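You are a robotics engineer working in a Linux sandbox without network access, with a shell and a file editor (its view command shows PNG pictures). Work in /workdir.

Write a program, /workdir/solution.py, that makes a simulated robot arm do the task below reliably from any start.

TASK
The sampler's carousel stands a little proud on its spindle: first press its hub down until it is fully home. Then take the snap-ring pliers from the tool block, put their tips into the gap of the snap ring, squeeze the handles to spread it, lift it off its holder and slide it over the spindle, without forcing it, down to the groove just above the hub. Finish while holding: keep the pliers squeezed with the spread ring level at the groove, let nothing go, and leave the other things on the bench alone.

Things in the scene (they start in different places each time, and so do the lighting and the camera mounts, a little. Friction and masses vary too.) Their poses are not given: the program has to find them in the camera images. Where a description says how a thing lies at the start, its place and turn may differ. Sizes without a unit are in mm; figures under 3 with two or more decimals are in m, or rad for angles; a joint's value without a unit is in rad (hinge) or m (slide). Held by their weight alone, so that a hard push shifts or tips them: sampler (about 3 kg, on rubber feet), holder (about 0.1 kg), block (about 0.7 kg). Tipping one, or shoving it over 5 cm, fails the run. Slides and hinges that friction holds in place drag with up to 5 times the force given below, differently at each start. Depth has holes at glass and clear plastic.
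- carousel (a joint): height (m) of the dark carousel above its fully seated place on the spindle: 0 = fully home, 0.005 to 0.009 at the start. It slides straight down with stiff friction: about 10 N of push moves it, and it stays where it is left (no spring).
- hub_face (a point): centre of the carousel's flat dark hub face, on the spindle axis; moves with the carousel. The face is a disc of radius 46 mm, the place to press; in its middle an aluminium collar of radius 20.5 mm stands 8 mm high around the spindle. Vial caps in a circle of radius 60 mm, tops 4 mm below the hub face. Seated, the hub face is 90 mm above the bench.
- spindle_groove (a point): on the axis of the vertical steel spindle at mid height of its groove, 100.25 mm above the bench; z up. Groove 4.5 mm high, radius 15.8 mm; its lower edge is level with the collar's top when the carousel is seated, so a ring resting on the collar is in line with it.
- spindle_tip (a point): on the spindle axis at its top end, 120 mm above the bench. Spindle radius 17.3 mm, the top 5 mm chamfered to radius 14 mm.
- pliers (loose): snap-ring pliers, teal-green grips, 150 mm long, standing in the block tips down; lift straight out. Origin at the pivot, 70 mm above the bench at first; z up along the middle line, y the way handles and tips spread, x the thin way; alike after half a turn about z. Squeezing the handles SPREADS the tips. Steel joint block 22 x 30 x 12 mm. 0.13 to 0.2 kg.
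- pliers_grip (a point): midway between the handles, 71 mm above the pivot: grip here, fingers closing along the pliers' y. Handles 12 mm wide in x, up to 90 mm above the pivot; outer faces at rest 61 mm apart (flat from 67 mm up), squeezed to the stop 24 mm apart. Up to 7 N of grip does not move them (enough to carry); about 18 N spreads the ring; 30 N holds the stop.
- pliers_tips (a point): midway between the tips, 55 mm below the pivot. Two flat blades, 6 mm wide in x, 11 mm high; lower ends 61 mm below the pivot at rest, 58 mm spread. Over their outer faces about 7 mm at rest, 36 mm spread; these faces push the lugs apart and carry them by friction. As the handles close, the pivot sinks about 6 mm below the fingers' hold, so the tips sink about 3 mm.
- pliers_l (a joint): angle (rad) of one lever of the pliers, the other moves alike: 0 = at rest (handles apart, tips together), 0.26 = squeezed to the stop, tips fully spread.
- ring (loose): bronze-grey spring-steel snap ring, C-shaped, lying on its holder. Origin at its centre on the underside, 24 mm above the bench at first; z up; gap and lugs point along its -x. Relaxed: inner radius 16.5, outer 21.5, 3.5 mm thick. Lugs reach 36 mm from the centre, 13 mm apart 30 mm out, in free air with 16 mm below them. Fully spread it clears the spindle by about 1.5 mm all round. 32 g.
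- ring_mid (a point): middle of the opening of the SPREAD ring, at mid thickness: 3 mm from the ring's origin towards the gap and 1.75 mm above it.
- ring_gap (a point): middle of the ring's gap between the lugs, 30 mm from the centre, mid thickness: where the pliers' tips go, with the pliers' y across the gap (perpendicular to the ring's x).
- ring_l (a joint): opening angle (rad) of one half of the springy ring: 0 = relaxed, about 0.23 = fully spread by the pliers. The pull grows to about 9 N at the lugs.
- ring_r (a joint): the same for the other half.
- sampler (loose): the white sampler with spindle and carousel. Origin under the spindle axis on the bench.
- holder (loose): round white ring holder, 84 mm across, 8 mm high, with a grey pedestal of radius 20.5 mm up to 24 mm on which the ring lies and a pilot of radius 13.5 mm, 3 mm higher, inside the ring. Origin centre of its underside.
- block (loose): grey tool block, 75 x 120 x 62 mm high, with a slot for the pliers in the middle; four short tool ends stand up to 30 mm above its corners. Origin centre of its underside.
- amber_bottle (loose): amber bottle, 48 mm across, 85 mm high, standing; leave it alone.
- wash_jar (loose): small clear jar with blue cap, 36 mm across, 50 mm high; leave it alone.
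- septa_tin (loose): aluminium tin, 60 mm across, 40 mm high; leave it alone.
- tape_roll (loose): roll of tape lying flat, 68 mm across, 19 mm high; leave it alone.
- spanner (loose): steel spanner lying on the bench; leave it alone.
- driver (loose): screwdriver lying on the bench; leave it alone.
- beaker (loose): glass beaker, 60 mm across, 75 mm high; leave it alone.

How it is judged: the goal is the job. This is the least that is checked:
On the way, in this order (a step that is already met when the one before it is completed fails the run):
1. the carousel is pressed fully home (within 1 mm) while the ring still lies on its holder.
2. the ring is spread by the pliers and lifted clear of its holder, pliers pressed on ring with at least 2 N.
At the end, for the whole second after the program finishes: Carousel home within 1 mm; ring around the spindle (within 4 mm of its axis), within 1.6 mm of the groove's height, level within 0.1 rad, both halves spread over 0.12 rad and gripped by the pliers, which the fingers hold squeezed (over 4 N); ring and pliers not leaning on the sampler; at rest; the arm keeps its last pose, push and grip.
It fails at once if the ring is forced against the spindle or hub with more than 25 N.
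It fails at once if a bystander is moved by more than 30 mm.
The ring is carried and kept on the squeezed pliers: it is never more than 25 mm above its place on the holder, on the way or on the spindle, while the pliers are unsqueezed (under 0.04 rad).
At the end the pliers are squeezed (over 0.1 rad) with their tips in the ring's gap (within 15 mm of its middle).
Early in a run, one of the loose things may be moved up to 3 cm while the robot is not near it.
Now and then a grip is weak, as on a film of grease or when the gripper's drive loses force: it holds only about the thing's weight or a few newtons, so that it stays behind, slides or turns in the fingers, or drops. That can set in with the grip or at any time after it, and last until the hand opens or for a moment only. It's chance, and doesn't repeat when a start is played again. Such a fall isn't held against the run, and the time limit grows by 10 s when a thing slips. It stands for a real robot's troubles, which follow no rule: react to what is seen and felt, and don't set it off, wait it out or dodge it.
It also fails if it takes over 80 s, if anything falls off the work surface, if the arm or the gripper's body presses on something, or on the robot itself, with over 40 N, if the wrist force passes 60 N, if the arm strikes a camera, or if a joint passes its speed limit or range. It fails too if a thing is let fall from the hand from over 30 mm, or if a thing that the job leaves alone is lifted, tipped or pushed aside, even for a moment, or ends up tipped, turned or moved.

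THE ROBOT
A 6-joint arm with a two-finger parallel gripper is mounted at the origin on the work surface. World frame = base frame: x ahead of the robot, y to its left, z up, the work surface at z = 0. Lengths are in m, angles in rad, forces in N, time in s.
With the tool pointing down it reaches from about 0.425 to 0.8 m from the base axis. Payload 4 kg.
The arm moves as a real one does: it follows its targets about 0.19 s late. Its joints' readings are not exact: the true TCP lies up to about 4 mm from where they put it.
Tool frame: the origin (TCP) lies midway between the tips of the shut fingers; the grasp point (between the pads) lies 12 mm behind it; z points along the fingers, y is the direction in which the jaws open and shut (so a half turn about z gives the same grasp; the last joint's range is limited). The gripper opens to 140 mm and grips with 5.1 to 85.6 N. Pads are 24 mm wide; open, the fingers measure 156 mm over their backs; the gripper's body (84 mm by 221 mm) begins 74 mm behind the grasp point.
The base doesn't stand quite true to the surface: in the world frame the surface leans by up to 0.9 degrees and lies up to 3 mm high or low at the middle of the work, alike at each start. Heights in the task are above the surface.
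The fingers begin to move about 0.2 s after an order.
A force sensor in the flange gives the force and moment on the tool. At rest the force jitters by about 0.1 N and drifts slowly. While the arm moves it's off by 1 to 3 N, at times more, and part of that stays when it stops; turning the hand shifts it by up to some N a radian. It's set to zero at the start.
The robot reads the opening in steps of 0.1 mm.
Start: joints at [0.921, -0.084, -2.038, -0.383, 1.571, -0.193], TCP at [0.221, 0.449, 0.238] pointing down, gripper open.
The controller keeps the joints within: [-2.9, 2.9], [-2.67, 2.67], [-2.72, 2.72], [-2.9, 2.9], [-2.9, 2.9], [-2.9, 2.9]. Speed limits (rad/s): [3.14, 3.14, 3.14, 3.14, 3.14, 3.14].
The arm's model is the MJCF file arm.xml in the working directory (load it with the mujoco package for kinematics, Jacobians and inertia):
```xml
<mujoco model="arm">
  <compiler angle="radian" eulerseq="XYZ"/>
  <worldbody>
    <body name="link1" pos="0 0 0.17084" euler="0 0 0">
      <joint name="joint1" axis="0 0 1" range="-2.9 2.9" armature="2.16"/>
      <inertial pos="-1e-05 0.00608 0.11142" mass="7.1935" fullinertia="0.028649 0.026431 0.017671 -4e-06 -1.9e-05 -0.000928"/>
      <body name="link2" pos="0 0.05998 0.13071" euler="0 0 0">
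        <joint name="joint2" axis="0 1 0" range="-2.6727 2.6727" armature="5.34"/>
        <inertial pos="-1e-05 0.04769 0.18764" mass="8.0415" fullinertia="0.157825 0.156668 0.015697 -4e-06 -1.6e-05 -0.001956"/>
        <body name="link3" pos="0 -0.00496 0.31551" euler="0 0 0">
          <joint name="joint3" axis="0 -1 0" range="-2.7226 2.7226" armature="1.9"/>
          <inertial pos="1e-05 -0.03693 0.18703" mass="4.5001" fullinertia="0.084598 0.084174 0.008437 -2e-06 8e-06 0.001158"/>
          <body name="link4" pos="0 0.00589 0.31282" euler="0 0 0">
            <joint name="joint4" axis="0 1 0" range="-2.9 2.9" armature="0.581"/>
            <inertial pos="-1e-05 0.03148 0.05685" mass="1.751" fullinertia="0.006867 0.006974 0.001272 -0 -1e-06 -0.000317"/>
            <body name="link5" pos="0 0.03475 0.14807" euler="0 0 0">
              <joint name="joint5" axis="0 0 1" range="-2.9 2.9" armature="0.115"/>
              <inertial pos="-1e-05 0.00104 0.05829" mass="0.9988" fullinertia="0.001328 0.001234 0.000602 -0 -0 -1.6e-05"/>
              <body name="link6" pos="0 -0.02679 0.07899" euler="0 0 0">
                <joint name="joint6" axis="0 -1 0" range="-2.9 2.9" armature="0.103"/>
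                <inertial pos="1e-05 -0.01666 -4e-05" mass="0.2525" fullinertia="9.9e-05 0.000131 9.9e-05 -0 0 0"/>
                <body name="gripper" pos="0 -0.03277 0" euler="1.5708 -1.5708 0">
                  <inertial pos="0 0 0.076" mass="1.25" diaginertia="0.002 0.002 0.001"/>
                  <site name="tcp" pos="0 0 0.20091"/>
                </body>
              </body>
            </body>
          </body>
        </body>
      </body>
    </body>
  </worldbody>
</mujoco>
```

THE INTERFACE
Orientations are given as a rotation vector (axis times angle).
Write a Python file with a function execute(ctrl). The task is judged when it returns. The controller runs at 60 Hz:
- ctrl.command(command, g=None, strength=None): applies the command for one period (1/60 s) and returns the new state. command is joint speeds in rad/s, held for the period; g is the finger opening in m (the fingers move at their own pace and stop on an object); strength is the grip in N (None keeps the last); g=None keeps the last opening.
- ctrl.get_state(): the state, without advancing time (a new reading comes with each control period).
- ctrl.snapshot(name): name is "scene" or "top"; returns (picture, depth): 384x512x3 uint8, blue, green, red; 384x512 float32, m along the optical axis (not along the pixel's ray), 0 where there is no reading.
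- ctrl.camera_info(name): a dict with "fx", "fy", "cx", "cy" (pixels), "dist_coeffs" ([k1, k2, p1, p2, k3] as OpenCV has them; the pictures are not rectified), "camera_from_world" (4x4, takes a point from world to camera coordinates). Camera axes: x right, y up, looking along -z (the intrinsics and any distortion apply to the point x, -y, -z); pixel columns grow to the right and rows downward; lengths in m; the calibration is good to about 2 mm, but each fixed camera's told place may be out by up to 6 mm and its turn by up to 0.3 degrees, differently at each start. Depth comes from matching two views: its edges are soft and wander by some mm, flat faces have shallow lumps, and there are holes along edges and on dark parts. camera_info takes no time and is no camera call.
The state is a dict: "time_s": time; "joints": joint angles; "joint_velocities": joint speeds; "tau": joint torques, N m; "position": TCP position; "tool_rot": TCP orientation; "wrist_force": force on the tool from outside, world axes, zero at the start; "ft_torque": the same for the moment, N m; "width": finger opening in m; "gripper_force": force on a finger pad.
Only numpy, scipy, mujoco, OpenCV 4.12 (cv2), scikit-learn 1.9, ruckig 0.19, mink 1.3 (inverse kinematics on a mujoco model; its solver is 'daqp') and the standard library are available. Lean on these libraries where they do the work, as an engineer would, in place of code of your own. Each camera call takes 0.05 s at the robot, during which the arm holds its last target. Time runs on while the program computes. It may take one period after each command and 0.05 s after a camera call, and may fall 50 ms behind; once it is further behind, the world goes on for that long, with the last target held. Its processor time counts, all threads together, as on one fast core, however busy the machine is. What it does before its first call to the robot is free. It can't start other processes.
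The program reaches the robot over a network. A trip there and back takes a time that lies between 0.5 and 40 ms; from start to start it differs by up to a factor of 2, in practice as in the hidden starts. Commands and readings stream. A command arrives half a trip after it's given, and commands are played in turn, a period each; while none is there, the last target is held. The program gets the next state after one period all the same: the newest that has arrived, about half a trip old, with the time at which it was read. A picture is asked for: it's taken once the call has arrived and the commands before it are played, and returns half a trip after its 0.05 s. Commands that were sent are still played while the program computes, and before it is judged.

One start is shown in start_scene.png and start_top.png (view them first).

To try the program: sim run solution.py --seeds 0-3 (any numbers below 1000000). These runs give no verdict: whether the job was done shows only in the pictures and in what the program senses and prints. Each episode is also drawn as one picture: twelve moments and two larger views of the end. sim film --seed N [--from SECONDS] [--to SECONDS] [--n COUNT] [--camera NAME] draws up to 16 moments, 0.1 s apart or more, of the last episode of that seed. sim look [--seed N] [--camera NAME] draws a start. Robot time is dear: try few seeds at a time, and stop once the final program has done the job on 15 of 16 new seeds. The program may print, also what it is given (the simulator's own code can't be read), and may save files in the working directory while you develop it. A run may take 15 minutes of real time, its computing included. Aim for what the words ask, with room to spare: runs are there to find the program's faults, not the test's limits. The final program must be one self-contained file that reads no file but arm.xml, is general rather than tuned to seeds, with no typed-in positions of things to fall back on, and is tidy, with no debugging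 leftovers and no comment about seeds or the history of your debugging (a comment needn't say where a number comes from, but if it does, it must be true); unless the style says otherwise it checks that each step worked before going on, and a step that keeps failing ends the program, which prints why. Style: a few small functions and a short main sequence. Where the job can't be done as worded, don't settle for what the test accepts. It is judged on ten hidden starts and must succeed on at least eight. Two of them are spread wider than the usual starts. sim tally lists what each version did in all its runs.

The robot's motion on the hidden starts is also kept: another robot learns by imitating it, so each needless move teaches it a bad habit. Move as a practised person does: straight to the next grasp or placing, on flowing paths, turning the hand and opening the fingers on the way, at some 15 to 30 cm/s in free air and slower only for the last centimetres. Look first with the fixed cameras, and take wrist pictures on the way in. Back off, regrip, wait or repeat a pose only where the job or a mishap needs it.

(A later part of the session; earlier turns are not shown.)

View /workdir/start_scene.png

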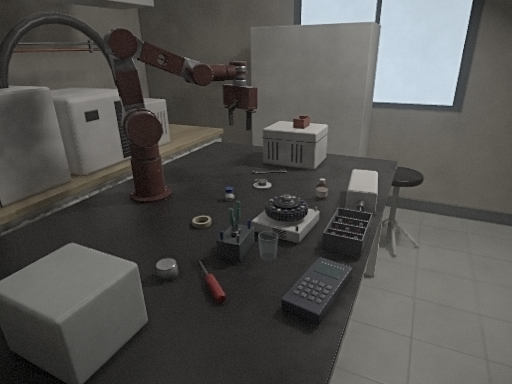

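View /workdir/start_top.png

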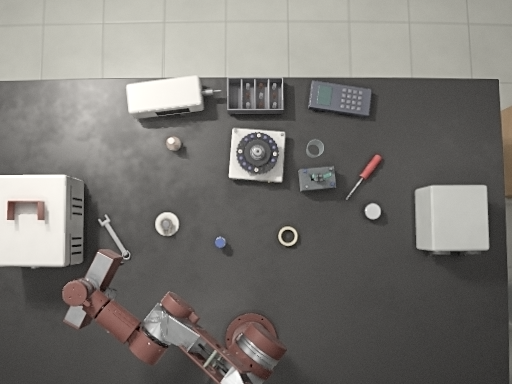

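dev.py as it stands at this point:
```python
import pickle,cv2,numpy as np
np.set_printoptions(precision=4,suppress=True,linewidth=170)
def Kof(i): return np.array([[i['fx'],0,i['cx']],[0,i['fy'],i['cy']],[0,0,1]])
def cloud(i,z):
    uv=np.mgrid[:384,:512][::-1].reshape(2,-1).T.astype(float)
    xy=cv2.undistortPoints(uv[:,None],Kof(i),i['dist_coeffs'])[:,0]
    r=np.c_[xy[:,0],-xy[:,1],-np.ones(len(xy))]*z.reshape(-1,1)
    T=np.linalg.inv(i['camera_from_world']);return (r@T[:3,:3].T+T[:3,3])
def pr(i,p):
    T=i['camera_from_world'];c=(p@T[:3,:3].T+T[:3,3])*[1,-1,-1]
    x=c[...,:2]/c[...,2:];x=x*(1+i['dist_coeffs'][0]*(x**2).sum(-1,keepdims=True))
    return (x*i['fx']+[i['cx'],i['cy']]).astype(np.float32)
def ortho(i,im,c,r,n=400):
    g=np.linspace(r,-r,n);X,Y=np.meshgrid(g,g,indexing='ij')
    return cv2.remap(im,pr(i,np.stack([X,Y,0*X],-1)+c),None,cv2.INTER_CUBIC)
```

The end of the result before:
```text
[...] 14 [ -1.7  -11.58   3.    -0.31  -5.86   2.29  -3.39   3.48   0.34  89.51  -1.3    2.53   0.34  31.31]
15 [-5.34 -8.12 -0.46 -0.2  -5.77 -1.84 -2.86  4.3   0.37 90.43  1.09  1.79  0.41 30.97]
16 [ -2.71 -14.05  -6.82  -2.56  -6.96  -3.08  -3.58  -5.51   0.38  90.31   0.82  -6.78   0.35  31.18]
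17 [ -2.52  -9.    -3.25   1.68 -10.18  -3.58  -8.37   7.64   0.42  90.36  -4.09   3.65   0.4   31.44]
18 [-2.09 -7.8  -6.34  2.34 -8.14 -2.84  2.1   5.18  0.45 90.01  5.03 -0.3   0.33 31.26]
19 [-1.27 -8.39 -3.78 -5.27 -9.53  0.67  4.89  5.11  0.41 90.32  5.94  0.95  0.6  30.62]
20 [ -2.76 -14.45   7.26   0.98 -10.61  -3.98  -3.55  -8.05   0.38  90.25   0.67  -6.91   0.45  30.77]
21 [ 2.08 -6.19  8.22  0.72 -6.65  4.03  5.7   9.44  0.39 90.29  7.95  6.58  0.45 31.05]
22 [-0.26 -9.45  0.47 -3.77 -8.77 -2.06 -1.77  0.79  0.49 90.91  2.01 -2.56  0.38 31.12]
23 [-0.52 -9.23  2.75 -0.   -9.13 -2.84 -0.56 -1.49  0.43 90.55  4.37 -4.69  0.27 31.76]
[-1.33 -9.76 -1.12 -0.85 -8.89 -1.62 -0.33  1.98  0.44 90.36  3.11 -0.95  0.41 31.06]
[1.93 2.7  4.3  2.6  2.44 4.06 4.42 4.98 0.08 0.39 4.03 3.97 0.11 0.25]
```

```bash
cd /workdir; cat > mot.py <<'E'
import mujoco, numpy as np, pickle
from scipy.spatial.transform import Rotation
DT=1/60
class Arm:
    def __init__(s,ctrl):
        s.ctrl=ctrl; s.model=mujoco.MjModel.from_xml_path('arm.xml'); s.data=mujoco.MjData(s.model)
        s.state=ctrl.get_state(); s.q=np.array(s.state['joints']); p,R,_=s.kin(s.q)
        s.target=np.r_[p,np.arctan2(R[1,0],R[0,0])]; s.log=[]; s.tag=''
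    def kin(s,q):
        s.data.qpos[:]=q; mujoco.mj_kinematics(s.model,s.data); mujoco.mj_comPos(s.model,s.data)
        J=np.zeros((6,6)); mujoco.mj_jacSite(s.model,s.data,J[:3],J[3:],0)
        return s.data.site_xpos[0].copy(),s.data.site_xmat[0].reshape(3,3).copy(),J
    def step(s,t,g=None,f=None):
        s.target=np.array(t); p,R,J=s.kin(s.q)
        Rd=Rotation.from_euler('xz',[np.pi,t[3]]).as_matrix()
        dq=np.linalg.solve(J,np.r_[t[:3]-p,Rotation.from_matrix(Rd@R.T).as_rotvec()]); s.q+=dq
        s.state=s.ctrl.command(dq/DT,g,f); s.log.append(dict(s.state,target=s.target,q=s.q.copy(),tag=s.tag))
    def move(s,goal,v=.25,g=None,f=None):
        a=s.target; d=np.array(goal)-a; n=int(max(np.linalg.norm(d[:3])/v,abs(d[3])/1.2,.4)/DT)
        for i in range(1,n+1):
            u=i/n; s.step(a+d*u**3*(10-15*u+6*u*u),g,f)
    def wait(s,t,g=None,f=None):
        for _ in range(int(t/DT)): s.step(s.target,g,f)
E
cat > e1.py <<'E'
exec(open('mot.py').read())
def execute(ctrl):
    a=Arm(ctrl); out=[]
    def snap(): out.append((dict(a.state),a.target.copy(),ctrl.snapshot('top'),ctrl.snapshot('scene')))
    snap()
    for p in [(.42,.33,.22),(.62,.33,.22),(.66,.12,.22),(.45,.12,.22),(.45,-.12,.22),(.66,-.12,.22),(.6,-.36,.22),(.4,-.36,.22),(.5,-.2,.35),(.5,.2,.35)]:
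        a.move([*p,0],.35); a.wait(.6); snap()
    c=np.array([.489-.004,.001-.003])
    a.move([*c,.15,0],g=.07,f=20); a.move([*c,.108,0]); a.wait(.6); snap()
    a.tag='press'; f0=a.state['wrist_force'][2]
    while a.state['wrist_force'][2]-f0<42 and a.target[2]>.075: a.step(a.target-[0,0,.004*DT,0])
    a.tag='hold'; a.wait(.5); a.tag='up'; a.move(a.target+[0,0,.016,0],.03); a.wait(.4)
    for yaw in (0,np.pi/2):
        a.tag='turn';a.move([*a.target[:3],yaw]); a.wait(.5); snap()
        a.tag='pinch'; a.wait(1.3,0.02,6); a.tag='open'; a.wait(.7,.07)
    pickle.dump((out,a.log,ctrl.camera_info('top'),ctrl.camera_info('scene')),open('data/e1.pkl','wb'))
E
sim run e1.py --seeds 0; python - <<'E'
from dev import *
o,L,_,_=pickle.load(open('data/e1.pkl','rb'))
for s,t,_,_ in o: print((s['position']-t[:3])*1e3,s['wrist_force'])
for l in L[:130:5]+[l for l in L if l['tag']][::5]: print(l['tag'],l['time_s'],(l['target'][:3]*1e3).round(2),(l['position']*1e3).round(2),l['wrist_force'].round(2),l['ft_torque'].round(2),round(l['width'],4),round(l['gripper_force'],1))
E
```

```text
seed 0: stopped at 23.04 s: the force at the wrist passed 60 N (23.04 s)
  peaks (forces smoothed over 0.04 s; joint_speed as a share of its limit): {'wrist_N': 60.04, 'joint_speed': 0.63}
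seed 0 drawn, picture: /workdir/pics/film_25_0.png
1 run
Traceback (most recent call last):
  File "<stdin>", line 2, in <module>
FileNotFoundError: [Errno 2] No such file or directory: 'data/e1.pkl'
```

```bash
cd /workdir; python - <<'E'
s=open('e1.py').read()
s=s.replace("    c=np.array","    save=lambda:pickle.dump((out,a.log,ctrl.camera_info('top'),ctrl.camera_info('scene')),open('data/e1.pkl','wb'))\n    save()\n    c=np.array")
s=s.replace("    while a.state['wrist_force'][2]-f0<42 and a.target[2]>.075: a.step(a.target-[0,0,.004*DT,0])","    while a.state['wrist_force'][2]-f0<40 and a.target[2]>.075:\n        a.step(a.target-[0,0,.002*DT,0])")
open('e1.py','w').write(s)
E
sim run e1.py --seeds 0; python - <<'E'
from dev import *
o,L,_,_=pickle.load(open('data/e1.pkl','rb'))
for s,t,_,_ in o: print((s['position']-t[:3])*1e3,s['wrist_force'])
for l in L[:80:5]+[l for l in L if l['tag']][::7]: print(l['tag'],l['time_s'],(l['target'][:3]*1e3).round(2),(l['position']*1e3).round(2),l['wrist_force'].round(2),l['ft_torque'].round(2),round(l['width'],4),round(l['gripper_force'],1))
E
```

```text
seed 0: ran (38.62 s, 0.07 s of it while the program computed)
  peaks (forces smoothed over 0.04 s; joint_speed as a share of its limit): {'wrist_N': 58.96, 'joint_speed': 0.68}
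seed 0 drawn, picture: /workdir/pics/film_26_0.png
1 run
[ 0.0007 -0.0003 -0.    ] [0. 0. 0.]
[1.0104 1.0276 3.4818] [ 4.0739 -3.4856  0.1891]
[1.117  0.7711 4.2026] [ 4.1788 -3.3261 -0.266 ]
[1.3754 1.3099 4.1276] [ 3.9497 -3.0277 -0.4691]
[ 2.0981 -0.0721  3.4122] [ 3.7307 -3.4524  0.3061]
[1.4827 0.1114 3.1881] [ 3.7257 -3.5711 -0.363 ]
[ 1.1812 -0.6778  3.8351] [ 3.3284 -4.0398 -0.2287]
[1.8106 0.1428 4.3734] [ 3.8097 -3.489  -0.3101]
[ 1.5142 -1.1447  3.5337] [ 3.7005 -3.5232 -0.4747]
[ 0.4198 -1.1547  3.1104] [ 3.6795 -3.1046  0.2131]
[ 1.0806 -0.4002  3.619 ] [ 3.4247 -3.6791 -0.2709]
[ 2.4177 -0.4462  3.8539] [ 3.8334 -3.2346 -0.0451]
[ 2.0934 -0.4393  3.2559] [ 4.1985 -3.6288  0.1559]
[ 2.2678 -0.563   3.4353] [-1.9524 -0.098  -0.0788]
 0.1417 [219.61 447.51 235.16] [219.6  447.53 235.16] [0.38 0.12 0.04] [-0.01  0.    0.  ] 0.1405 0.0
 0.225 [221.79 446.23 235.  ] [219.67 447.59 235.21] [ 0.17  0.2  -0.58] [ 0.01  0.   -0.  ] 0.1405 0.0
 0.3083 [231.21 440.71 234.28] [220.17 448.04 236.23] [-0.9  -0.01  0.23] [0.01 0.08 0.01] 0.1405 0.0
 0.3917 [249.91 429.74 232.87] [223.03 446.73 236.94] [-2.48  0.62  1.06] [0.04 0.12 0.01] 0.1405 0.0
 0.475 [277.02 413.85 230.82] [231.69 441.93 236.83] [-0.49  0.56 -0.51] [0.07 0.14 0.02] 0.1405 0.0
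 0.5583 [309.57 394.76 228.35] [247.86 432.77 235.85] [-2.26  2.64 -1.73] [0.07 0.14 0.01] 0.1405 0.0
 0.6417 [343.45 374.89 225.79] [271.77 419.63 234.93] [-0.74  3.14  1.23] [0.06 0.08 0.01] 0.1405 0.0
 0.725 [374.28 356.81 223.46] [300.77 402.69 232.16] [-0.84 -2.66 -0.38] [-0.01 -0.01 -0.  ] 0.1405 0.0
 0.8083 [398.28 342.74 221.64] [332.24 384.36 229.54] [ 0.34 -2.08 -0.57] [-0.09 -0.1  -0.03] 0.1405 0.0
 0.8917 [413.23 333.97 220.51] [362.19 366.69 227.31] [ 3.25 -3.71 -2.21] [-0.14 -0.2  -0.05] 0.1405 0.0
 0.975 [419.31 330.4  220.05] [386.9  351.4  225.09] [ 2.94 -4.04 -0.87] [-0.19 -0.26 -0.05] 0.1405 0.0
 1.0583 [420. 330. 220.] [404.12 340.44 223.41] [ 4.9  -2.91 -0.24] [-0.22 -0.27 -0.05] 0.1405 0.0
 1.1417 [420. 330. 220.] [413.67 334.22 222.45] [ 5.06 -3.29 -0.27] [-0.21 -0.23 -0.06] 0.1405 0.0
 1.225 [420. 330. 220.] [417.88 331.71 222.28] [ 4.82 -3.9  -0.18] [-0.18 -0.18 -0.05] 0.1405 0.0
 1.3083 [420. 330. 220.] [419.66 331.2  222.89] [ 3.01 -3.25  0.36] [-0.15 -0.13 -0.04] 0.1405 0.0
 1.3917 [420. 330. 220.] [420.35 331.17 223.32] [ 3.24 -3.24 -0.22] [-0.15 -0.12 -0.04] 0.1405 0.0
press 16.7833 [485.    -2.   107.97] [487.24  -2.46 111.53] [ 3.61 -3.36 -0.07] [-0.14 -0.12 -0.05] 0.07 0.0
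press 16.9 [485.    -2.   107.73] [487.18  -2.47 111.43] [ 4.12 -3.07  0.01] [-0.12 -0.13 -0.04] 0.07 0.0
press 17.0167 [485.   -2.  107.5] [487.14  -2.45 111.22] [ 4.01 -3.28 -0.05] [-0.15 -0.13 -0.05] 0.07 0.0
press 17.1333 [485.    -2.   107.27] [487.1   -2.46 110.95] [ 3.89 -3.29  0.38] [-0.14 -0.13 -0.06] 0.07 0.0
press 17.25 [485.    -2.   107.03] [487.07  -2.44 110.68] [ 3.27 -3.22  0.08] [-0.15 -0.13 -0.05] 0.07 0.0
press 17.3667 [485.   -2.  106.8] [487.08  -2.43 110.48] [ 3.75 -3.56 -0.11] [-0.17 -0.13 -0.04] 0.07 0.0
press 17.4833 [485.    -2.   106.57] [487.09  -2.44 110.25] [ 3.77 -3.75 -0.49] [-0.16 -0.12 -0.05] 0.07 0.0
press 17.6 [485.    -2.   106.33] [487.08  -2.44 110.  ] [ 3.61 -4.06 -0.65] [-0.16 -0.12 -0.05] 0.07 0.0
press 17.7167 [485.   -2.  106.1] [487.07  -2.44 109.76] [ 3.09 -3.12 -0.55] [-0.16 -0.12 -0.05] 0.07 0.0
press 17.8333 [485.    -2.   105.87] [487.09  -2.45 109.55] [ 3.28 -3.37 -0.44] [-0.15 -0.11 -0.05] 0.07 0.0
press 17.95 [485.    -2.   105.63] [487.1   -2.43 109.32] [ 3.53 -3.28 -0.2 ] [-0.14 -0.12 -0.05] 0.07 0.0
press 18.0667 [485.   -2.  105.4] [487.09  -2.45 109.09] [ 3.7  -3.11  0.25] [-0.14 -0.12 -0.05] 0.07 0.0
press 18.1833 [485.    -2.   105.17] [487.1   -2.44 108.85] [ 3.91 -3.72 -0.35] [-0.14 -0.12 -0.04] 0.07 0.0
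press 18.3 [485.    -2.   104.93] [487.1   -2.43 108.61] [ 4.31 -3.79 -0.03] [-0.15 -0.13 -0.05] 0.07 0.0
press 18.4167 [485.   -2.  104.7] [487.12  -2.45 108.39] [ 3.73 -3.74 -0.18] [-0.15 -0.12 -0.04] 0.07 0.0
press 18.5333 [485.    -2.   104.47] [487.11  -2.46 108.15] [ 3.89 -3.78  0.33] [-0.16 -0.13 -0.05] 0.07 0.0
press 18.65 [485.    -2.   104.23] [487.11  -2.45 107.92] [ 3.87 -3.45 -0.33] [-0.16 -0.12 -0.05] 0.07 0.0
press 18.7667 [485.  -2. 104.] [487.1   -2.43 107.67] [ 3.5  -3.67 -0.06] [-0.15 -0.13 -0.04] 0.07 0.0
press 18.8833 [485.    -2.   103.77] [487.1   -2.43 107.45] [ 4.13 -3.68  0.19] [-0.16 -0.13 -0.05] 0.07 0.0
press 19.0 [485.    -2.   103.53] [487.11  -2.43 107.2 ] [ 3.72 -4.35  0.  ] [-0.16 -0.14 -0.05] 0.07 0.0
press 19.1167 [485.   -2.  103.3] [487.1   -2.43 106.97] [ 4.13 -3.69  0.27] [-0.15 -0.13 -0.04] 0.07 0.0
press 19.2333 [485.    -2.   103.07] [487.11  -2.46 106.76] [ 3.89 -3.19  0.39] [-0.14 -0.12 -0.05] 0.07 0.0
press 19.35 [485.    -2.   102.83] [487.1   -2.43 106.5 ] [ 3.85 -3.68 -0.3 ] [-0.16 -0.12 -0.05] 0.07 0.0
press 19.4667 [485.   -2.  102.6] [487.1   -2.46 106.27] [ 3.53 -3.69 -0.06] [-0.15 -0.14 -0.04] 0.07 0.0
press 19.5833 [485.    -2.   102.37] [487.1   -2.43 106.05] [ 4.31 -3.37 -0.14] [-0.14 -0.14 -0.05] 0.07 0.0
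press 19.7 [485.    -2.   102.13] [487.12  -2.47 105.81] [ 4.19 -3.41 -0.36] [-0.13 -0.14 -0.04] 0.07 0.0
press 19.8167 [485.   -2.  101.9] [487.09  -2.46 105.55] [ 3.88 -3.62  0.45] [-0.14 -0.14 -0.04] 0.07 0.0
press 19.9333 [485.    -2.   101.67] [487.13  -2.45 105.37] [ 3.89 -3.08 -0.16] [-0.14 -0.13 -0.04] 0.07 0.0
press 20.05 [485.    -2.   101.43] [487.11  -2.44 105.1 ] [ 3.76 -3.4  -0.04] [-0.14 -0.13 -0.05] 0.07 0.0
press 20.1667 [485.   -2.  101.2] [487.1   -2.47 104.87] [ 3.9  -3.24  0.45] [-0.13 -0.12 -0.04] 0.07 0.0
press 20.2833 [485.    -2.   100.97] [487.13  -2.45 104.65] [ 3.67 -3.59  0.34] [-0.14 -0.13 -0.05] 0.07 0.0
press 20.4 [485.    -2.   100.73] [487.1   -2.41 104.39] [ 3.7  -3.54  0.22] [-0.15 -0.14 -0.05] 0.07 0.0
press 20.5167 [485.   -2.  100.5] [487.14  -2.45 104.19] [ 3.95 -3.57  0.23] [-0.15 -0.15 -0.04] 0.07 0.0
press 20.6333 [485.    -2.   100.27] [487.12  -2.44 103.95] [ 4.39 -3.71 -0.13] [-0.14 -0.14 -0.05] 0.07 0.0
press 20.75 [485.    -2.   100.03] [487.13  -2.46 103.71] [ 4.31 -3.48  0.2 ] [-0.13 -0.14 -0.05] 0.07 0.0
press 20.8667 [485.   -2.   99.8] [487.09  -2.45 103.46] [ 4.   -3.29  0.05] [-0.13 -0.14 -0.03] 0.07 0.0
press 20.9833 [485.    -2.    99.57] [487.1   -2.45 103.21] [ 3.92 -3.72  0.41] [-0.14 -0.13 -0.05] 0.07 0.0
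press 21.1 [485.    -2.    99.33] [487.12  -2.43 103.02] [ 3.91 -3.26  0.47] [-0.15 -0.14 -0.04] 0.07 0.0
press 21.2167 [485.   -2.   99.1] [487.12  -2.45 102.78] [ 4.45 -3.63  0.54] [-0.14 -0.13 -0.05] 0.07 0.0
press 21.3333 [485.    -2.    98.87] [487.14  -2.45 102.58] [ 4.35 -3.32  0.34] [-0.12 -0.12 -0.04] 0.07 0.0
press 21.45 [485.    -2.    98.63] [487.11  -2.45 102.3 ] [ 4.14 -3.25  0.41] [-0.14 -0.13 -0.04] 0.07 0.0
press 21.5667 [485.   -2.   98.4] [487.11  -2.42 102.07] [ 4.22 -2.78  0.05] [-0.13 -0.13 -0.04] 0.07 0.0
press 21.6833 [485.    -2.    98.17] [487.1   -2.43 101.82] [ 4.1  -3.   -0.27] [-0.12 -0.14 -0.04] 0.07 0.0
press 21.8 [485.    -2.    97.93] [487.12  -2.43 101.6 ] [ 4.2  -3.06  0.09] [-0.12 -0.13 -0.04] 0.07 0.0
press 21.9167 [485.   -2.   97.7] [487.12  -2.45 101.37] [ 3.88 -3.1   0.66] [-0.12 -0.12 -0.05] 0.07 0.0
press 22.0333 [485.    -2.    97.47] [487.13  -2.44 101.15] [ 4.05 -3.    0.51] [-0.12 -0.13 -0.04] 0.07 0.0
press 22.15 [485.    -2.    97.23] [487.13  -2.45 100.92] [ 3.54 -2.92 -0.02] [-0.13 -0.13 -0.04] 0.07 0.0
press 22.2667 [485.  -2.  97.] [487.13  -2.44 100.67] [ 3.83 -2.93  0.38] [-0.13 -0.12 -0.05] 0.07 0.0
press 22.3833 [485.    -2.    96.77] [487.14  -2.46 100.45] [ 3.96 -3.11  0.15] [-0.12 -0.13 -0.04] 0.07 0.0
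press 22.5 [485.    -2.    96.53] [487.13  -2.45 100.21] [ 3.95 -2.97  0.11] [-0.13 -0.12 -0.04] 0.07 0.0
press 22.6167 [485.   -2.   96.3] [487.14  -2.44  99.97] [ 3.85 -3.21  0.22] [-0.12 -0.13 -0.04] 0.07 0.0
press 22.7333 [485.    -2.    96.07] [487.15  -2.46  99.76] [ 3.69 -2.85  0.11] [-0.14 -0.15 -0.04] 0.07 0.0
press 22.85 [485.    -2.    95.83] [487.14  -2.46  99.52] [ 4.26 -2.89 -0.06] [-0.14 -0.13 -0.05] 0.07 0.0
press 22.9667 [485.   -2.   95.6] [487.12  -2.44  99.26] [ 3.66 -3.56 -0.07] [-0.12 -0.12 -0.05] 0.07 0.0
press 23.0833 [485.    -2.    95.37] [487.13  -2.46  99.03] [ 3.82 -3.33  0.07] [-0.14 -0.13 -0.05] 0.07 0.0
press 23.2 [485.    -2.    95.13] [487.16  -2.43  98.83] [ 3.57 -3.28  0.2 ] [-0.14 -0.12 -0.04] 0.07 0.0
press 23.3167 [485.   -2.   94.9] [487.12  -2.47  98.55] [ 3.89 -3.15  0.18] [-0.14 -0.13 -0.05] 0.07 0.0
press 23.4333 [485.    -2.    94.67] [487.14  -2.44  98.34] [ 3.9  -3.21  0.27] [-0.15 -0.13 -0.04] 0.07 0.0
press 23.55 [485.    -2.    94.43] [487.14  -2.46  98.1 ] [ 3.95 -3.22  0.43] [-0.13 -0.13 -0.04] 0.07 0.0
press 23.6667 [485.   -2.   94.2] [487.16  -2.45  97.88] [ 3.42 -3.59 -0.16] [-0.14 -0.13 -0.05] 0.07 0.0
press 23.7833 [485.    -2.    93.97] [487.13  -2.47  97.63] [ 4.05 -3.52  0.47] [-0.15 -0.11 -0.05] 0.07 0.0
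press 23.9 [485.    -2.    93.73] [487.15  -2.47  97.4 ] [ 3.9  -3.39  0.07] [-0.14 -0.12 -0.05] 0.07 0.0
press 24.0167 [485.   -2.   93.5] [487.16  -2.45  97.18] [ 3.51 -3.28 -0.42] [-0.15 -0.13 -0.05] 0.07 0.0
press 24.1333 [485.    -2.    93.27] [487.16  -2.48  96.97] [ 4.04 -3.54 -0.29] [-0.15 -0.13 -0.04] 0.07 0.0
press 24.25 [485.    -2.    93.03] [487.14  -2.45  96.71] [ 4.3  -3.48  0.09] [-0.15 -0.14 -0.04] 0.07 0.0
press 24.3667 [485.   -2.   92.8] [487.16  -2.46  96.48] [ 3.98 -3.45  0.06] [-0.15 -0.14 -0.05] 0.07 0.0
press 24.4833 [485.    -2.    92.57] [487.16  -2.46  96.26] [ 3.98 -3.67 -0.47] [-0.15 -0.13 -0.04] 0.07 0.0
press 24.6 [485.    -2.    92.33] [487.15  -2.44  96.  ] [ 4.02 -3.44  0.27] [-0.15 -0.12 -0.04] 0.07 0.0
press 24.7167 [485.   -2.   92.1] [487.2   -2.47  95.86] [ 2.23 -3.19  1.59] [-0.12  0.18 -0.1 ] 0.07 0.8
press 24.8333 [485.    -2.    91.87] [487.23  -2.49  95.78] [-0.71 -1.93  5.6 ] [-0.07  0.89 -0.22] 0.07 2.7
press 24.95 [485.    -2.    91.63] [487.3   -2.51  95.73] [-3.56 -1.4   9.2 ] [-0.01  1.66 -0.35] 0.07 4.6
press 25.0667 [485.   -2.   91.4] [487.3   -2.52  95.56] [-3.92 -0.98  9.81] [-0.01  1.75 -0.37] 0.07 4.8
press 25.1833 [485.    -2.    91.17] [487.3   -2.52  95.34] [-4.22 -1.31  9.59] [-0.02  1.73 -0.36] 0.07 4.8
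press 25.3 [485.    -2.    90.93] [487.29  -2.51  95.09] [-4.09 -1.33  9.68] [-0.01  1.74 -0.36] 0.07 4.8
press 25.4167 [485.   -2.   90.7] [487.28  -2.51  94.83] [-3.87 -1.04  9.69] [-0.01  1.73 -0.37] 0.07 4.8
press 25.5333 [485.    -2.    90.47] [487.29  -2.55  94.61] [-4.29 -1.16 10.06] [-0.01  1.75 -0.36] 0.07 4.8
press 25.65 [485.    -2.    90.23] [487.3  -2.5  94.4] [-3.94 -1.33  9.87] [-0.01  1.75 -0.37] 0.07 4.8
press 25.7667 [485.  -2.  90.] [487.29  -2.51  94.14] [-3.94 -1.33 10.27] [-0.01  1.74 -0.36] 0.07 4.8
press 25.8833 [485.    -2.    89.77] [487.28  -2.55  93.91] [-4.07 -1.18 10.01] [-0.02  1.75 -0.36] 0.07 4.8
press 26.0 [485.    -2.    89.53] [487.3   -2.52  93.68] [-4.   -1.25 10.21] [-0.01  1.74 -0.36] 0.07 4.8
press 26.1167 [485.   -2.   89.3] [487.3   -2.54  93.44] [-4.08 -1.46 10.34] [-0.02  1.74 -0.36] 0.07 4.8
press 26.2333 [485.    -2.    89.07] [487.28  -2.54  93.19] [-4.07 -1.69 10.1 ] [-0.02  1.75 -0.36] 0.07 4.8
press 26.35 [485.    -2.    88.83] [487.31  -2.53  92.99] [-3.97 -1.56  9.99] [-0.03  1.75 -0.37] 0.07 4.8
press 26.4667 [485.   -2.   88.6] [487.29  -2.56  92.73] [-3.89 -1.64 10.08] [-0.03  1.76 -0.36] 0.07 4.8
press 26.5833 [485.    -2.    88.37] [487.29  -2.53  92.5 ] [-4.66 -1.54  9.91] [-0.03  1.76 -0.37] 0.07 4.8
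press 26.7 [485.    -2.    88.13] [487.3   -2.55  92.27] [-4.33 -1.4   9.75] [-0.05  1.77 -0.36] 0.07 4.8
press 26.8167 [485.   -2.   87.9] [487.29  -2.55  92.02] [-4.19 -1.87  9.89] [-0.04  1.75 -0.36] 0.07 4.8
press 26.9333 [485.    -2.    87.67] [487.31  -2.56  91.81] [-4.02 -1.49  9.65] [-0.04  1.77 -0.36] 0.07 4.8
press 27.05 [485.    -2.    87.43] [487.32  -2.56  91.59] [-4.47 -1.8   9.79] [-0.04  1.77 -0.36] 0.07 4.8
press 27.1667 [485.   -2.   87.2] [487.29  -2.55  91.32] [-4.23 -1.72  9.6 ] [-0.03  1.76 -0.36] 0.07 4.8
press 27.2833 [485.    -2.    86.97] [487.31  -2.53  91.1 ] [-4.1  -1.45  9.5 ] [-0.03  1.76 -0.39] 0.07 4.8
press 27.4 [485.    -2.    86.73] [487.29  -2.56  90.85] [-3.8  -1.67  9.63] [-0.04  1.76 -0.37] 0.07 4.8
press 27.5167 [485.   -2.   86.5] [487.31  -2.58  90.64] [-3.77 -1.08  9.93] [-0.04  1.76 -0.37] 0.07 4.8
press 27.6333 [485.    -2.    86.27] [487.31  -2.57  90.39] [-4.05 -1.1   9.8 ] [-0.05  1.76 -0.37] 0.07 4.8
press 27.75 [485.    -2.    86.03] [487.31  -2.59  90.19] [-5.37 -1.21 11.04] [-0.01  2.04 -0.42] 0.07 5.5
press 27.8667 [485.   -2.   85.8] [487.37  -2.61  90.13] [-8.06 -0.66 14.28] [ 0.01  2.63 -0.51] 0.07 7.1
press 27.9833 [485.    -2.    85.57] [487.44  -2.62  90.1 ] [-10.99   0.26  17.46] [ 0.08  3.25 -0.62] 0.07 8.7
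press 28.1 [485.    -2.    85.33] [487.48  -2.63  90.05] [-13.03   1.24  20.9 ] [ 0.15  3.85 -0.72] 0.07 10.3
press 28.2167 [485.   -2.   85.1] [487.56  -2.67  90.02] [-16.16   2.45  23.91] [ 0.22  4.47 -0.82] 0.07 11.9
press 28.3333 [485.    -2.    84.87] [487.58  -2.67  89.93] [-18.34   3.23  27.04] [ 0.29  5.09 -0.94] 0.07 13.5
press 28.45 [485.    -2.    84.63] [487.66  -2.7   89.92] [-21.24   4.13  30.37] [ 0.36  5.7  -1.03] 0.0699 15.1
press 28.5667 [485.   -2.   84.4] [487.72  -2.69  89.87] [-23.35   4.49  33.42] [ 0.39  6.26 -1.13] 0.0699 16.7
press 28.6833 [485.    -2.    84.17] [487.74  -2.74  89.81] [-26.     5.57  36.4 ] [ 0.44  6.87 -1.23] 0.0699 18.2
press 28.8 [485.    -2.    83.93] [487.8   -2.74  89.78] [-28.15   6.29  39.56] [ 0.48  7.44 -1.34] 0.0699 19.7
hold 28.9167 [485.    -2.    83.87] [487.84  -2.78  89.71] [-31.13   6.77  42.45] [ 0.53  8.03 -1.44] 0.0699 21.3
hold 29.0333 [485.    -2.    83.87] [487.86  -2.76  89.66] [-32.38   7.25  44.48] [ 0.54  8.36 -1.51] 0.0699 22.1
hold 29.15 [485.    -2.    83.87] [487.87  -2.76  89.68] [-32.67   7.33  44.78] [ 0.54  8.46 -1.52] 0.0699 22.4
hold 29.2667 [485.    -2.    83.87] [487.9   -2.8   89.68] [-32.83   7.51  45.1 ] [ 0.54  8.48 -1.52] 0.0699 22.4
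up 29.3833 [485.    -2.    83.98] [487.84  -2.76  89.63] [-32.78   7.2   44.76] [ 0.54  8.49 -1.53] 0.0699 22.4
up 29.5 [485.    -2.    86.75] [487.87  -2.79  89.65] [-32.91   7.91  45.25] [ 0.53  8.49 -1.53] 0.0699 22.4
up 29.6167 [485.   -2.   92.8] [487.61  -2.69  89.93] [-15.09   2.79  24.32] [ 0.15  4.2  -0.79] 0.0699 12.5
up 29.7333 [485.    -2.    98.21] [486.06  -2.17  91.13] [ 3.25 -3.16 -1.11] [-0.15 -0.09 -0.04] 0.07 0.0
up 29.85 [485.    -2.    99.86] [486.72  -2.27  97.01] [ 4.51 -2.79 -0.73] [-0.16 -0.14 -0.05] 0.07 0.0
up 29.9667 [485.    -2.    99.87] [487.38  -2.39 101.45] [ 4.11 -2.9   0.22] [-0.15 -0.12 -0.04] 0.07 0.0
up 30.0833 [485.    -2.    99.87] [487.04  -2.32 102.42] [ 4.12 -3.77 -0.29] [-0.16 -0.13 -0.05] 0.07 0.0
up 30.2 [485.    -2.    99.87] [486.9   -2.34 102.64] [ 4.01 -3.54 -0.35] [-0.15 -0.14 -0.05] 0.07 0.0
turn 30.3167 [485.    -2.    99.87] [486.97  -2.38 102.83] [ 3.94 -3.52 -0.06] [-0.14 -0.13 -0.05] 0.07 0.0
turn 30.4333 [485.    -2.    99.87] [487.01  -2.38 102.94] [ 4.12 -3.97 -0.07] [-0.14 -0.14 -0.06] 0.07 0.0
turn 30.55 [485.    -2.    99.87] [487.08  -2.39 103.06] [ 4.17 -4.05 -0.32] [-0.15 -0.14 -0.05] 0.07 0.0
turn 30.6667 [485.    -2.    99.87] [487.1   -2.4  103.08] [ 4.25 -3.58 -0.01] [-0.15 -0.13 -0.05] 0.07 0.0
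turn 30.7833 [485.    -2.    99.87] [487.09  -2.4  103.1 ] [ 4.32 -3.11  0.18] [-0.15 -0.14 -0.04] 0.07 0.0
turn 30.9 [485.    -2.    99.87] [487.12  -2.44 103.14] [ 4.26 -3.48  0.  ] [-0.15 -0.14 -0.05] 0.07 0.0
turn 31.0167 [485.    -2.    99.87] [487.13  -2.43 103.16] [ 4.26 -3.45 -0.1 ] [-0.14 -0.14 -0.04] 0.07 0.0
turn 31.1333 [485.    -2.    99.87] [487.12  -2.45 103.16] [ 3.92 -3.59 -0.06] [-0.15 -0.15 -0.05] 0.07 0.0
pinch 31.3833 [485.    -2.    99.87] [487.09  -2.43 103.13] [ 4.32 -3.28  0.14] [-0.14 -0.15 -0.05] 0.07 0.0
pinch 31.5 [485.    -2.    99.87] [487.09  -2.44 103.13] [ 4.39 -3.4  -0.02] [-0.14 -0.14 -0.04] 0.07 0.0
pinch 31.6167 [485.    -2.    99.87] [486.8   -4.47 103.17] [  7.65 -12.68  -5.56] [-2.16 -1.1   0.07] 0.0562 4.9
pinch 31.7333 [485.    -2.    99.87] [486.49  -7.93 103.17] [  8.63 -13.88  -6.68] [-2.54 -1.1   0.02] 0.0493 5.9
pinch 31.85 [485.    -2.    99.87] [486.53  -8.52 103.21] [  8.38 -15.26  -7.05] [-2.7  -1.13  0.01] 0.0481 6.0
pinch 31.9667 [485.    -2.    99.87] [486.48  -8.63 103.15] [  8.43 -16.35  -7.53] [-2.74 -1.13  0.02] 0.0479 6.0
pinch 32.0833 [485.    -2.    99.87] [486.53  -8.58 103.19] [  8.71 -15.76  -7.5 ] [-2.71 -1.13  0.01] 0.048 6.0
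pinch 32.2 [485.    -2.    99.87] [486.52  -8.46 103.19] [  8.54 -15.67  -7.28] [-2.67 -1.1   0.02] 0.0482 6.0
pinch 32.3167 [485.    -2.    99.87] [486.49  -8.41 103.17] [  8.5  -15.5   -7.26] [-2.66 -1.09  0.04] 0.0483 6.0
pinch 32.4333 [485.    -2.    99.87] [486.53  -8.47 103.2 ] [  8.41 -15.55  -7.44] [-2.67 -1.11  0.02] 0.0482 6.0
pinch 32.55 [485.    -2.    99.87] [486.54  -8.47 103.22] [  8.35 -15.72  -7.44] [-2.67 -1.12  0.02] 0.0482 6.0
open 32.6667 [485.    -2.    99.87] [486.53  -8.51 103.2 ] [  8.6  -15.66  -7.41] [-2.69 -1.11  0.03] 0.0482 6.0
open 32.7833 [485.    -2.    99.87] [486.52  -8.5  103.2 ] [  8.15 -15.88  -7.03] [-2.68 -1.1   0.03] 0.0482 6.0
open 32.9 [485.    -2.    99.87] [487.21  -3.63 103.28] [ 4.8  -1.61 -0.02] [ 0.12 -0.18 -0.05] 0.0588 0.0
open 33.0167 [485.    -2.    99.87] [487.23  -3.28 103.27] [ 3.25 -3.99 -0.04] [-0.17 -0.11 -0.05] 0.069 0.0
open 33.1333 [485.    -2.    99.87] [487.24  -3.19 103.28] [ 4.03 -3.56 -0.08] [-0.17 -0.12 -0.04] 0.0699 0.0
open 33.25 [485.    -2.    99.87] [487.25  -3.15 103.28] [ 3.95 -3.52  0.42] [-0.16 -0.13 -0.04] 0.07 0.0
turn 33.3667 [485.    -2.    99.87] [487.27  -3.1  103.31] [ 3.87 -3.9   0.4 ] [-0.14 -0.13 -0.05] 0.07 0.0
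turn 33.4833 [485.    -2.    99.87] [487.28  -3.07 103.31] [ 3.91 -3.02  0.26] [-0.14 -0.13 -0.05] 0.07 0.0
turn 33.6 [485.    -2.    99.87] [487.27  -2.93 103.31] [ 4.57 -3.88 -0.32] [-0.14 -0.13 -0.05] 0.07 0.0
turn 33.7167 [485.    -2.    99.87] [487.27  -2.8  103.32] [ 3.77 -2.86 -0.31] [-0.13 -0.11 -0.05] 0.07 0.0
turn 33.8333 [485.    -2.    99.87] [487.26  -2.78 103.3 ] [ 4.96 -3.   -0.01] [-0.11 -0.13 -0.04] 0.07 0.0
turn 33.95 [485.    -2.    99.87] [487.25  -2.78 103.28] [ 3.   -2.32  1.26] [-0.08 -0.08 -0.03] 0.07 0.0
turn 34.0667 [485.    -2.    99.87] [487.28  -2.79 103.31] [ 2.21 -1.22 -0.57] [-0.05 -0.05 -0.02] 0.07 0.0
turn 34.1833 [485.    -2.    99.87] [487.26  -2.77 103.3 ] [ 0.39 -0.89 -1.01] [-0.03 -0.03 -0.  ] 0.07 0.0
turn 34.3 [485.    -2.    99.87] [487.25  -2.78 103.29] [-0.67  0.05 -0.92] [-0.01  0.02  0.01] 0.07 0.0
turn 34.4167 [485.    -2.    99.87] [487.27  -2.75 103.3 ] [-2.31 -0.76  0.31] [-0.03  0.03  0.02] 0.07 0.0
turn 34.5333 [485.    -2.    99.87] [487.27  -2.76 103.3 ] [-2.78  0.64  0.02] [-0.01  0.08  0.01] 0.07 0.0
turn 34.65 [485.    -2.    99.87] [487.24  -2.77 103.27] [-2.03  0.14  0.74] [-0.01  0.08  0.01] 0.07 0.0
turn 34.7667 [485.    -2.    99.87] [487.23  -2.76 103.28] [-2.12  0.2  -0.06] [-0.02  0.09  0.  ] 0.07 0.0
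turn 34.8833 [485.    -2.    99.87] [487.24  -2.68 103.29] [-2.46  0.27 -0.05] [-0.02  0.1   0.01] 0.07 0.0
turn 35.0 [485.    -2.    99.87] [487.24  -2.61 103.28] [-2.26 -0.19 -0.52] [-0.01  0.08  0.01] 0.07 0.0
pinch 35.25 [485.    -2.    99.87] [487.24  -2.53 103.28] [-2.49 -0.13  0.12] [-0.02  0.1   0.01] 0.07 0.0
pinch 35.3667 [485.    -2.    99.87] [487.18  -2.53 103.23] [-2.03  0.06 -0.01] [-0.    0.1   0.01] 0.07 0.0
pinch 35.4833 [485.    -2.    99.87] [487.12  -2.47 103.17] [-2.27 -0.16 -0.54] [-0.02  0.09  0.01] 0.0675 0.0
pinch 35.6 [485.    -2.    99.87] [487.11  -2.45 103.18] [-2.42 -0.35 -0.19] [-0.02  0.1   0.02] 0.0459 0.0
pinch 35.7167 [485.    -2.    99.87] [487.97  -2.1  103.75] [ 9.25 -1.76 -7.89] [-0.43 -2.43  0.08] 0.0403 5.8
pinch 35.8333 [485.    -2.    99.87] [488.06  -2.15 103.82] [ 9.24 -1.12 -7.83] [-0.23 -2.43  0.1 ] 0.0402 5.9
pinch 35.95 [485.    -2.    99.87] [488.06  -2.12 103.76] [ 9.45 -1.1  -7.47] [-0.23 -2.45  0.11] 0.0401 5.9
pinch 36.0667 [485.    -2.    99.87] [488.05  -2.12 103.77] [ 9.75 -1.19 -7.71] [-0.2  -2.45  0.12] 0.0401 5.9
pinch 36.1833 [485.    -2.    99.87] [488.03  -2.12 103.75] [ 9.42 -1.62 -7.6 ] [-0.23 -2.47  0.12] 0.0401 5.9
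pinch 36.3 [485.    -2.    99.87] [488.04  -2.12 103.77] [ 9.41 -1.19 -7.51] [-0.24 -2.45  0.1 ] 0.0401 5.9
pinch 36.4167 [485.    -2.    99.87] [488.07  -2.1  103.81] [ 9.27 -1.01 -7.62] [-0.23 -2.45  0.11] 0.0401 5.9
pinch 36.5333 [485.    -2.    99.87] [488.04  -2.11 103.76] [ 9.9  -1.3  -7.72] [-0.24 -2.45  0.11] 0.0401 5.9
open 36.65 [485.    -2.    99.87] [488.05  -2.12 103.77] [ 9.46 -1.35 -7.72] [-0.23 -2.44  0.11] 0.0401 5.9
open 36.7667 [485.    -2.    99.87] [487.89  -2.16 103.73] [-0.52  0.37  1.26] [ 0.11 -0.29  0.02] 0.041 0.7
open 36.8833 [485.    -2.    99.87] [487.09  -2.31 103.17] [-2.54  0.06  0.39] [-0.04  0.12 -0.01] 0.0608 0.0
open 37.0 [485.    -2.    99.87] [486.95  -2.19 102.95] [-1.96  0.09 -0.2 ] [-0.02  0.09  0.  ] 0.0692 0.0
open 37.1167 [485.    -2.    99.87] [487.15  -2.24 103.19] [-2.14 -0.14 -0.14] [-0.03  0.09  0.01] 0.07 0.0
open 37.2333 [485.    -2.    99.87] [487.26  -2.23 103.3 ] [-2.11 -0.18  0.7 ] [-0.02  0.07  0.01] 0.07 0.0
```

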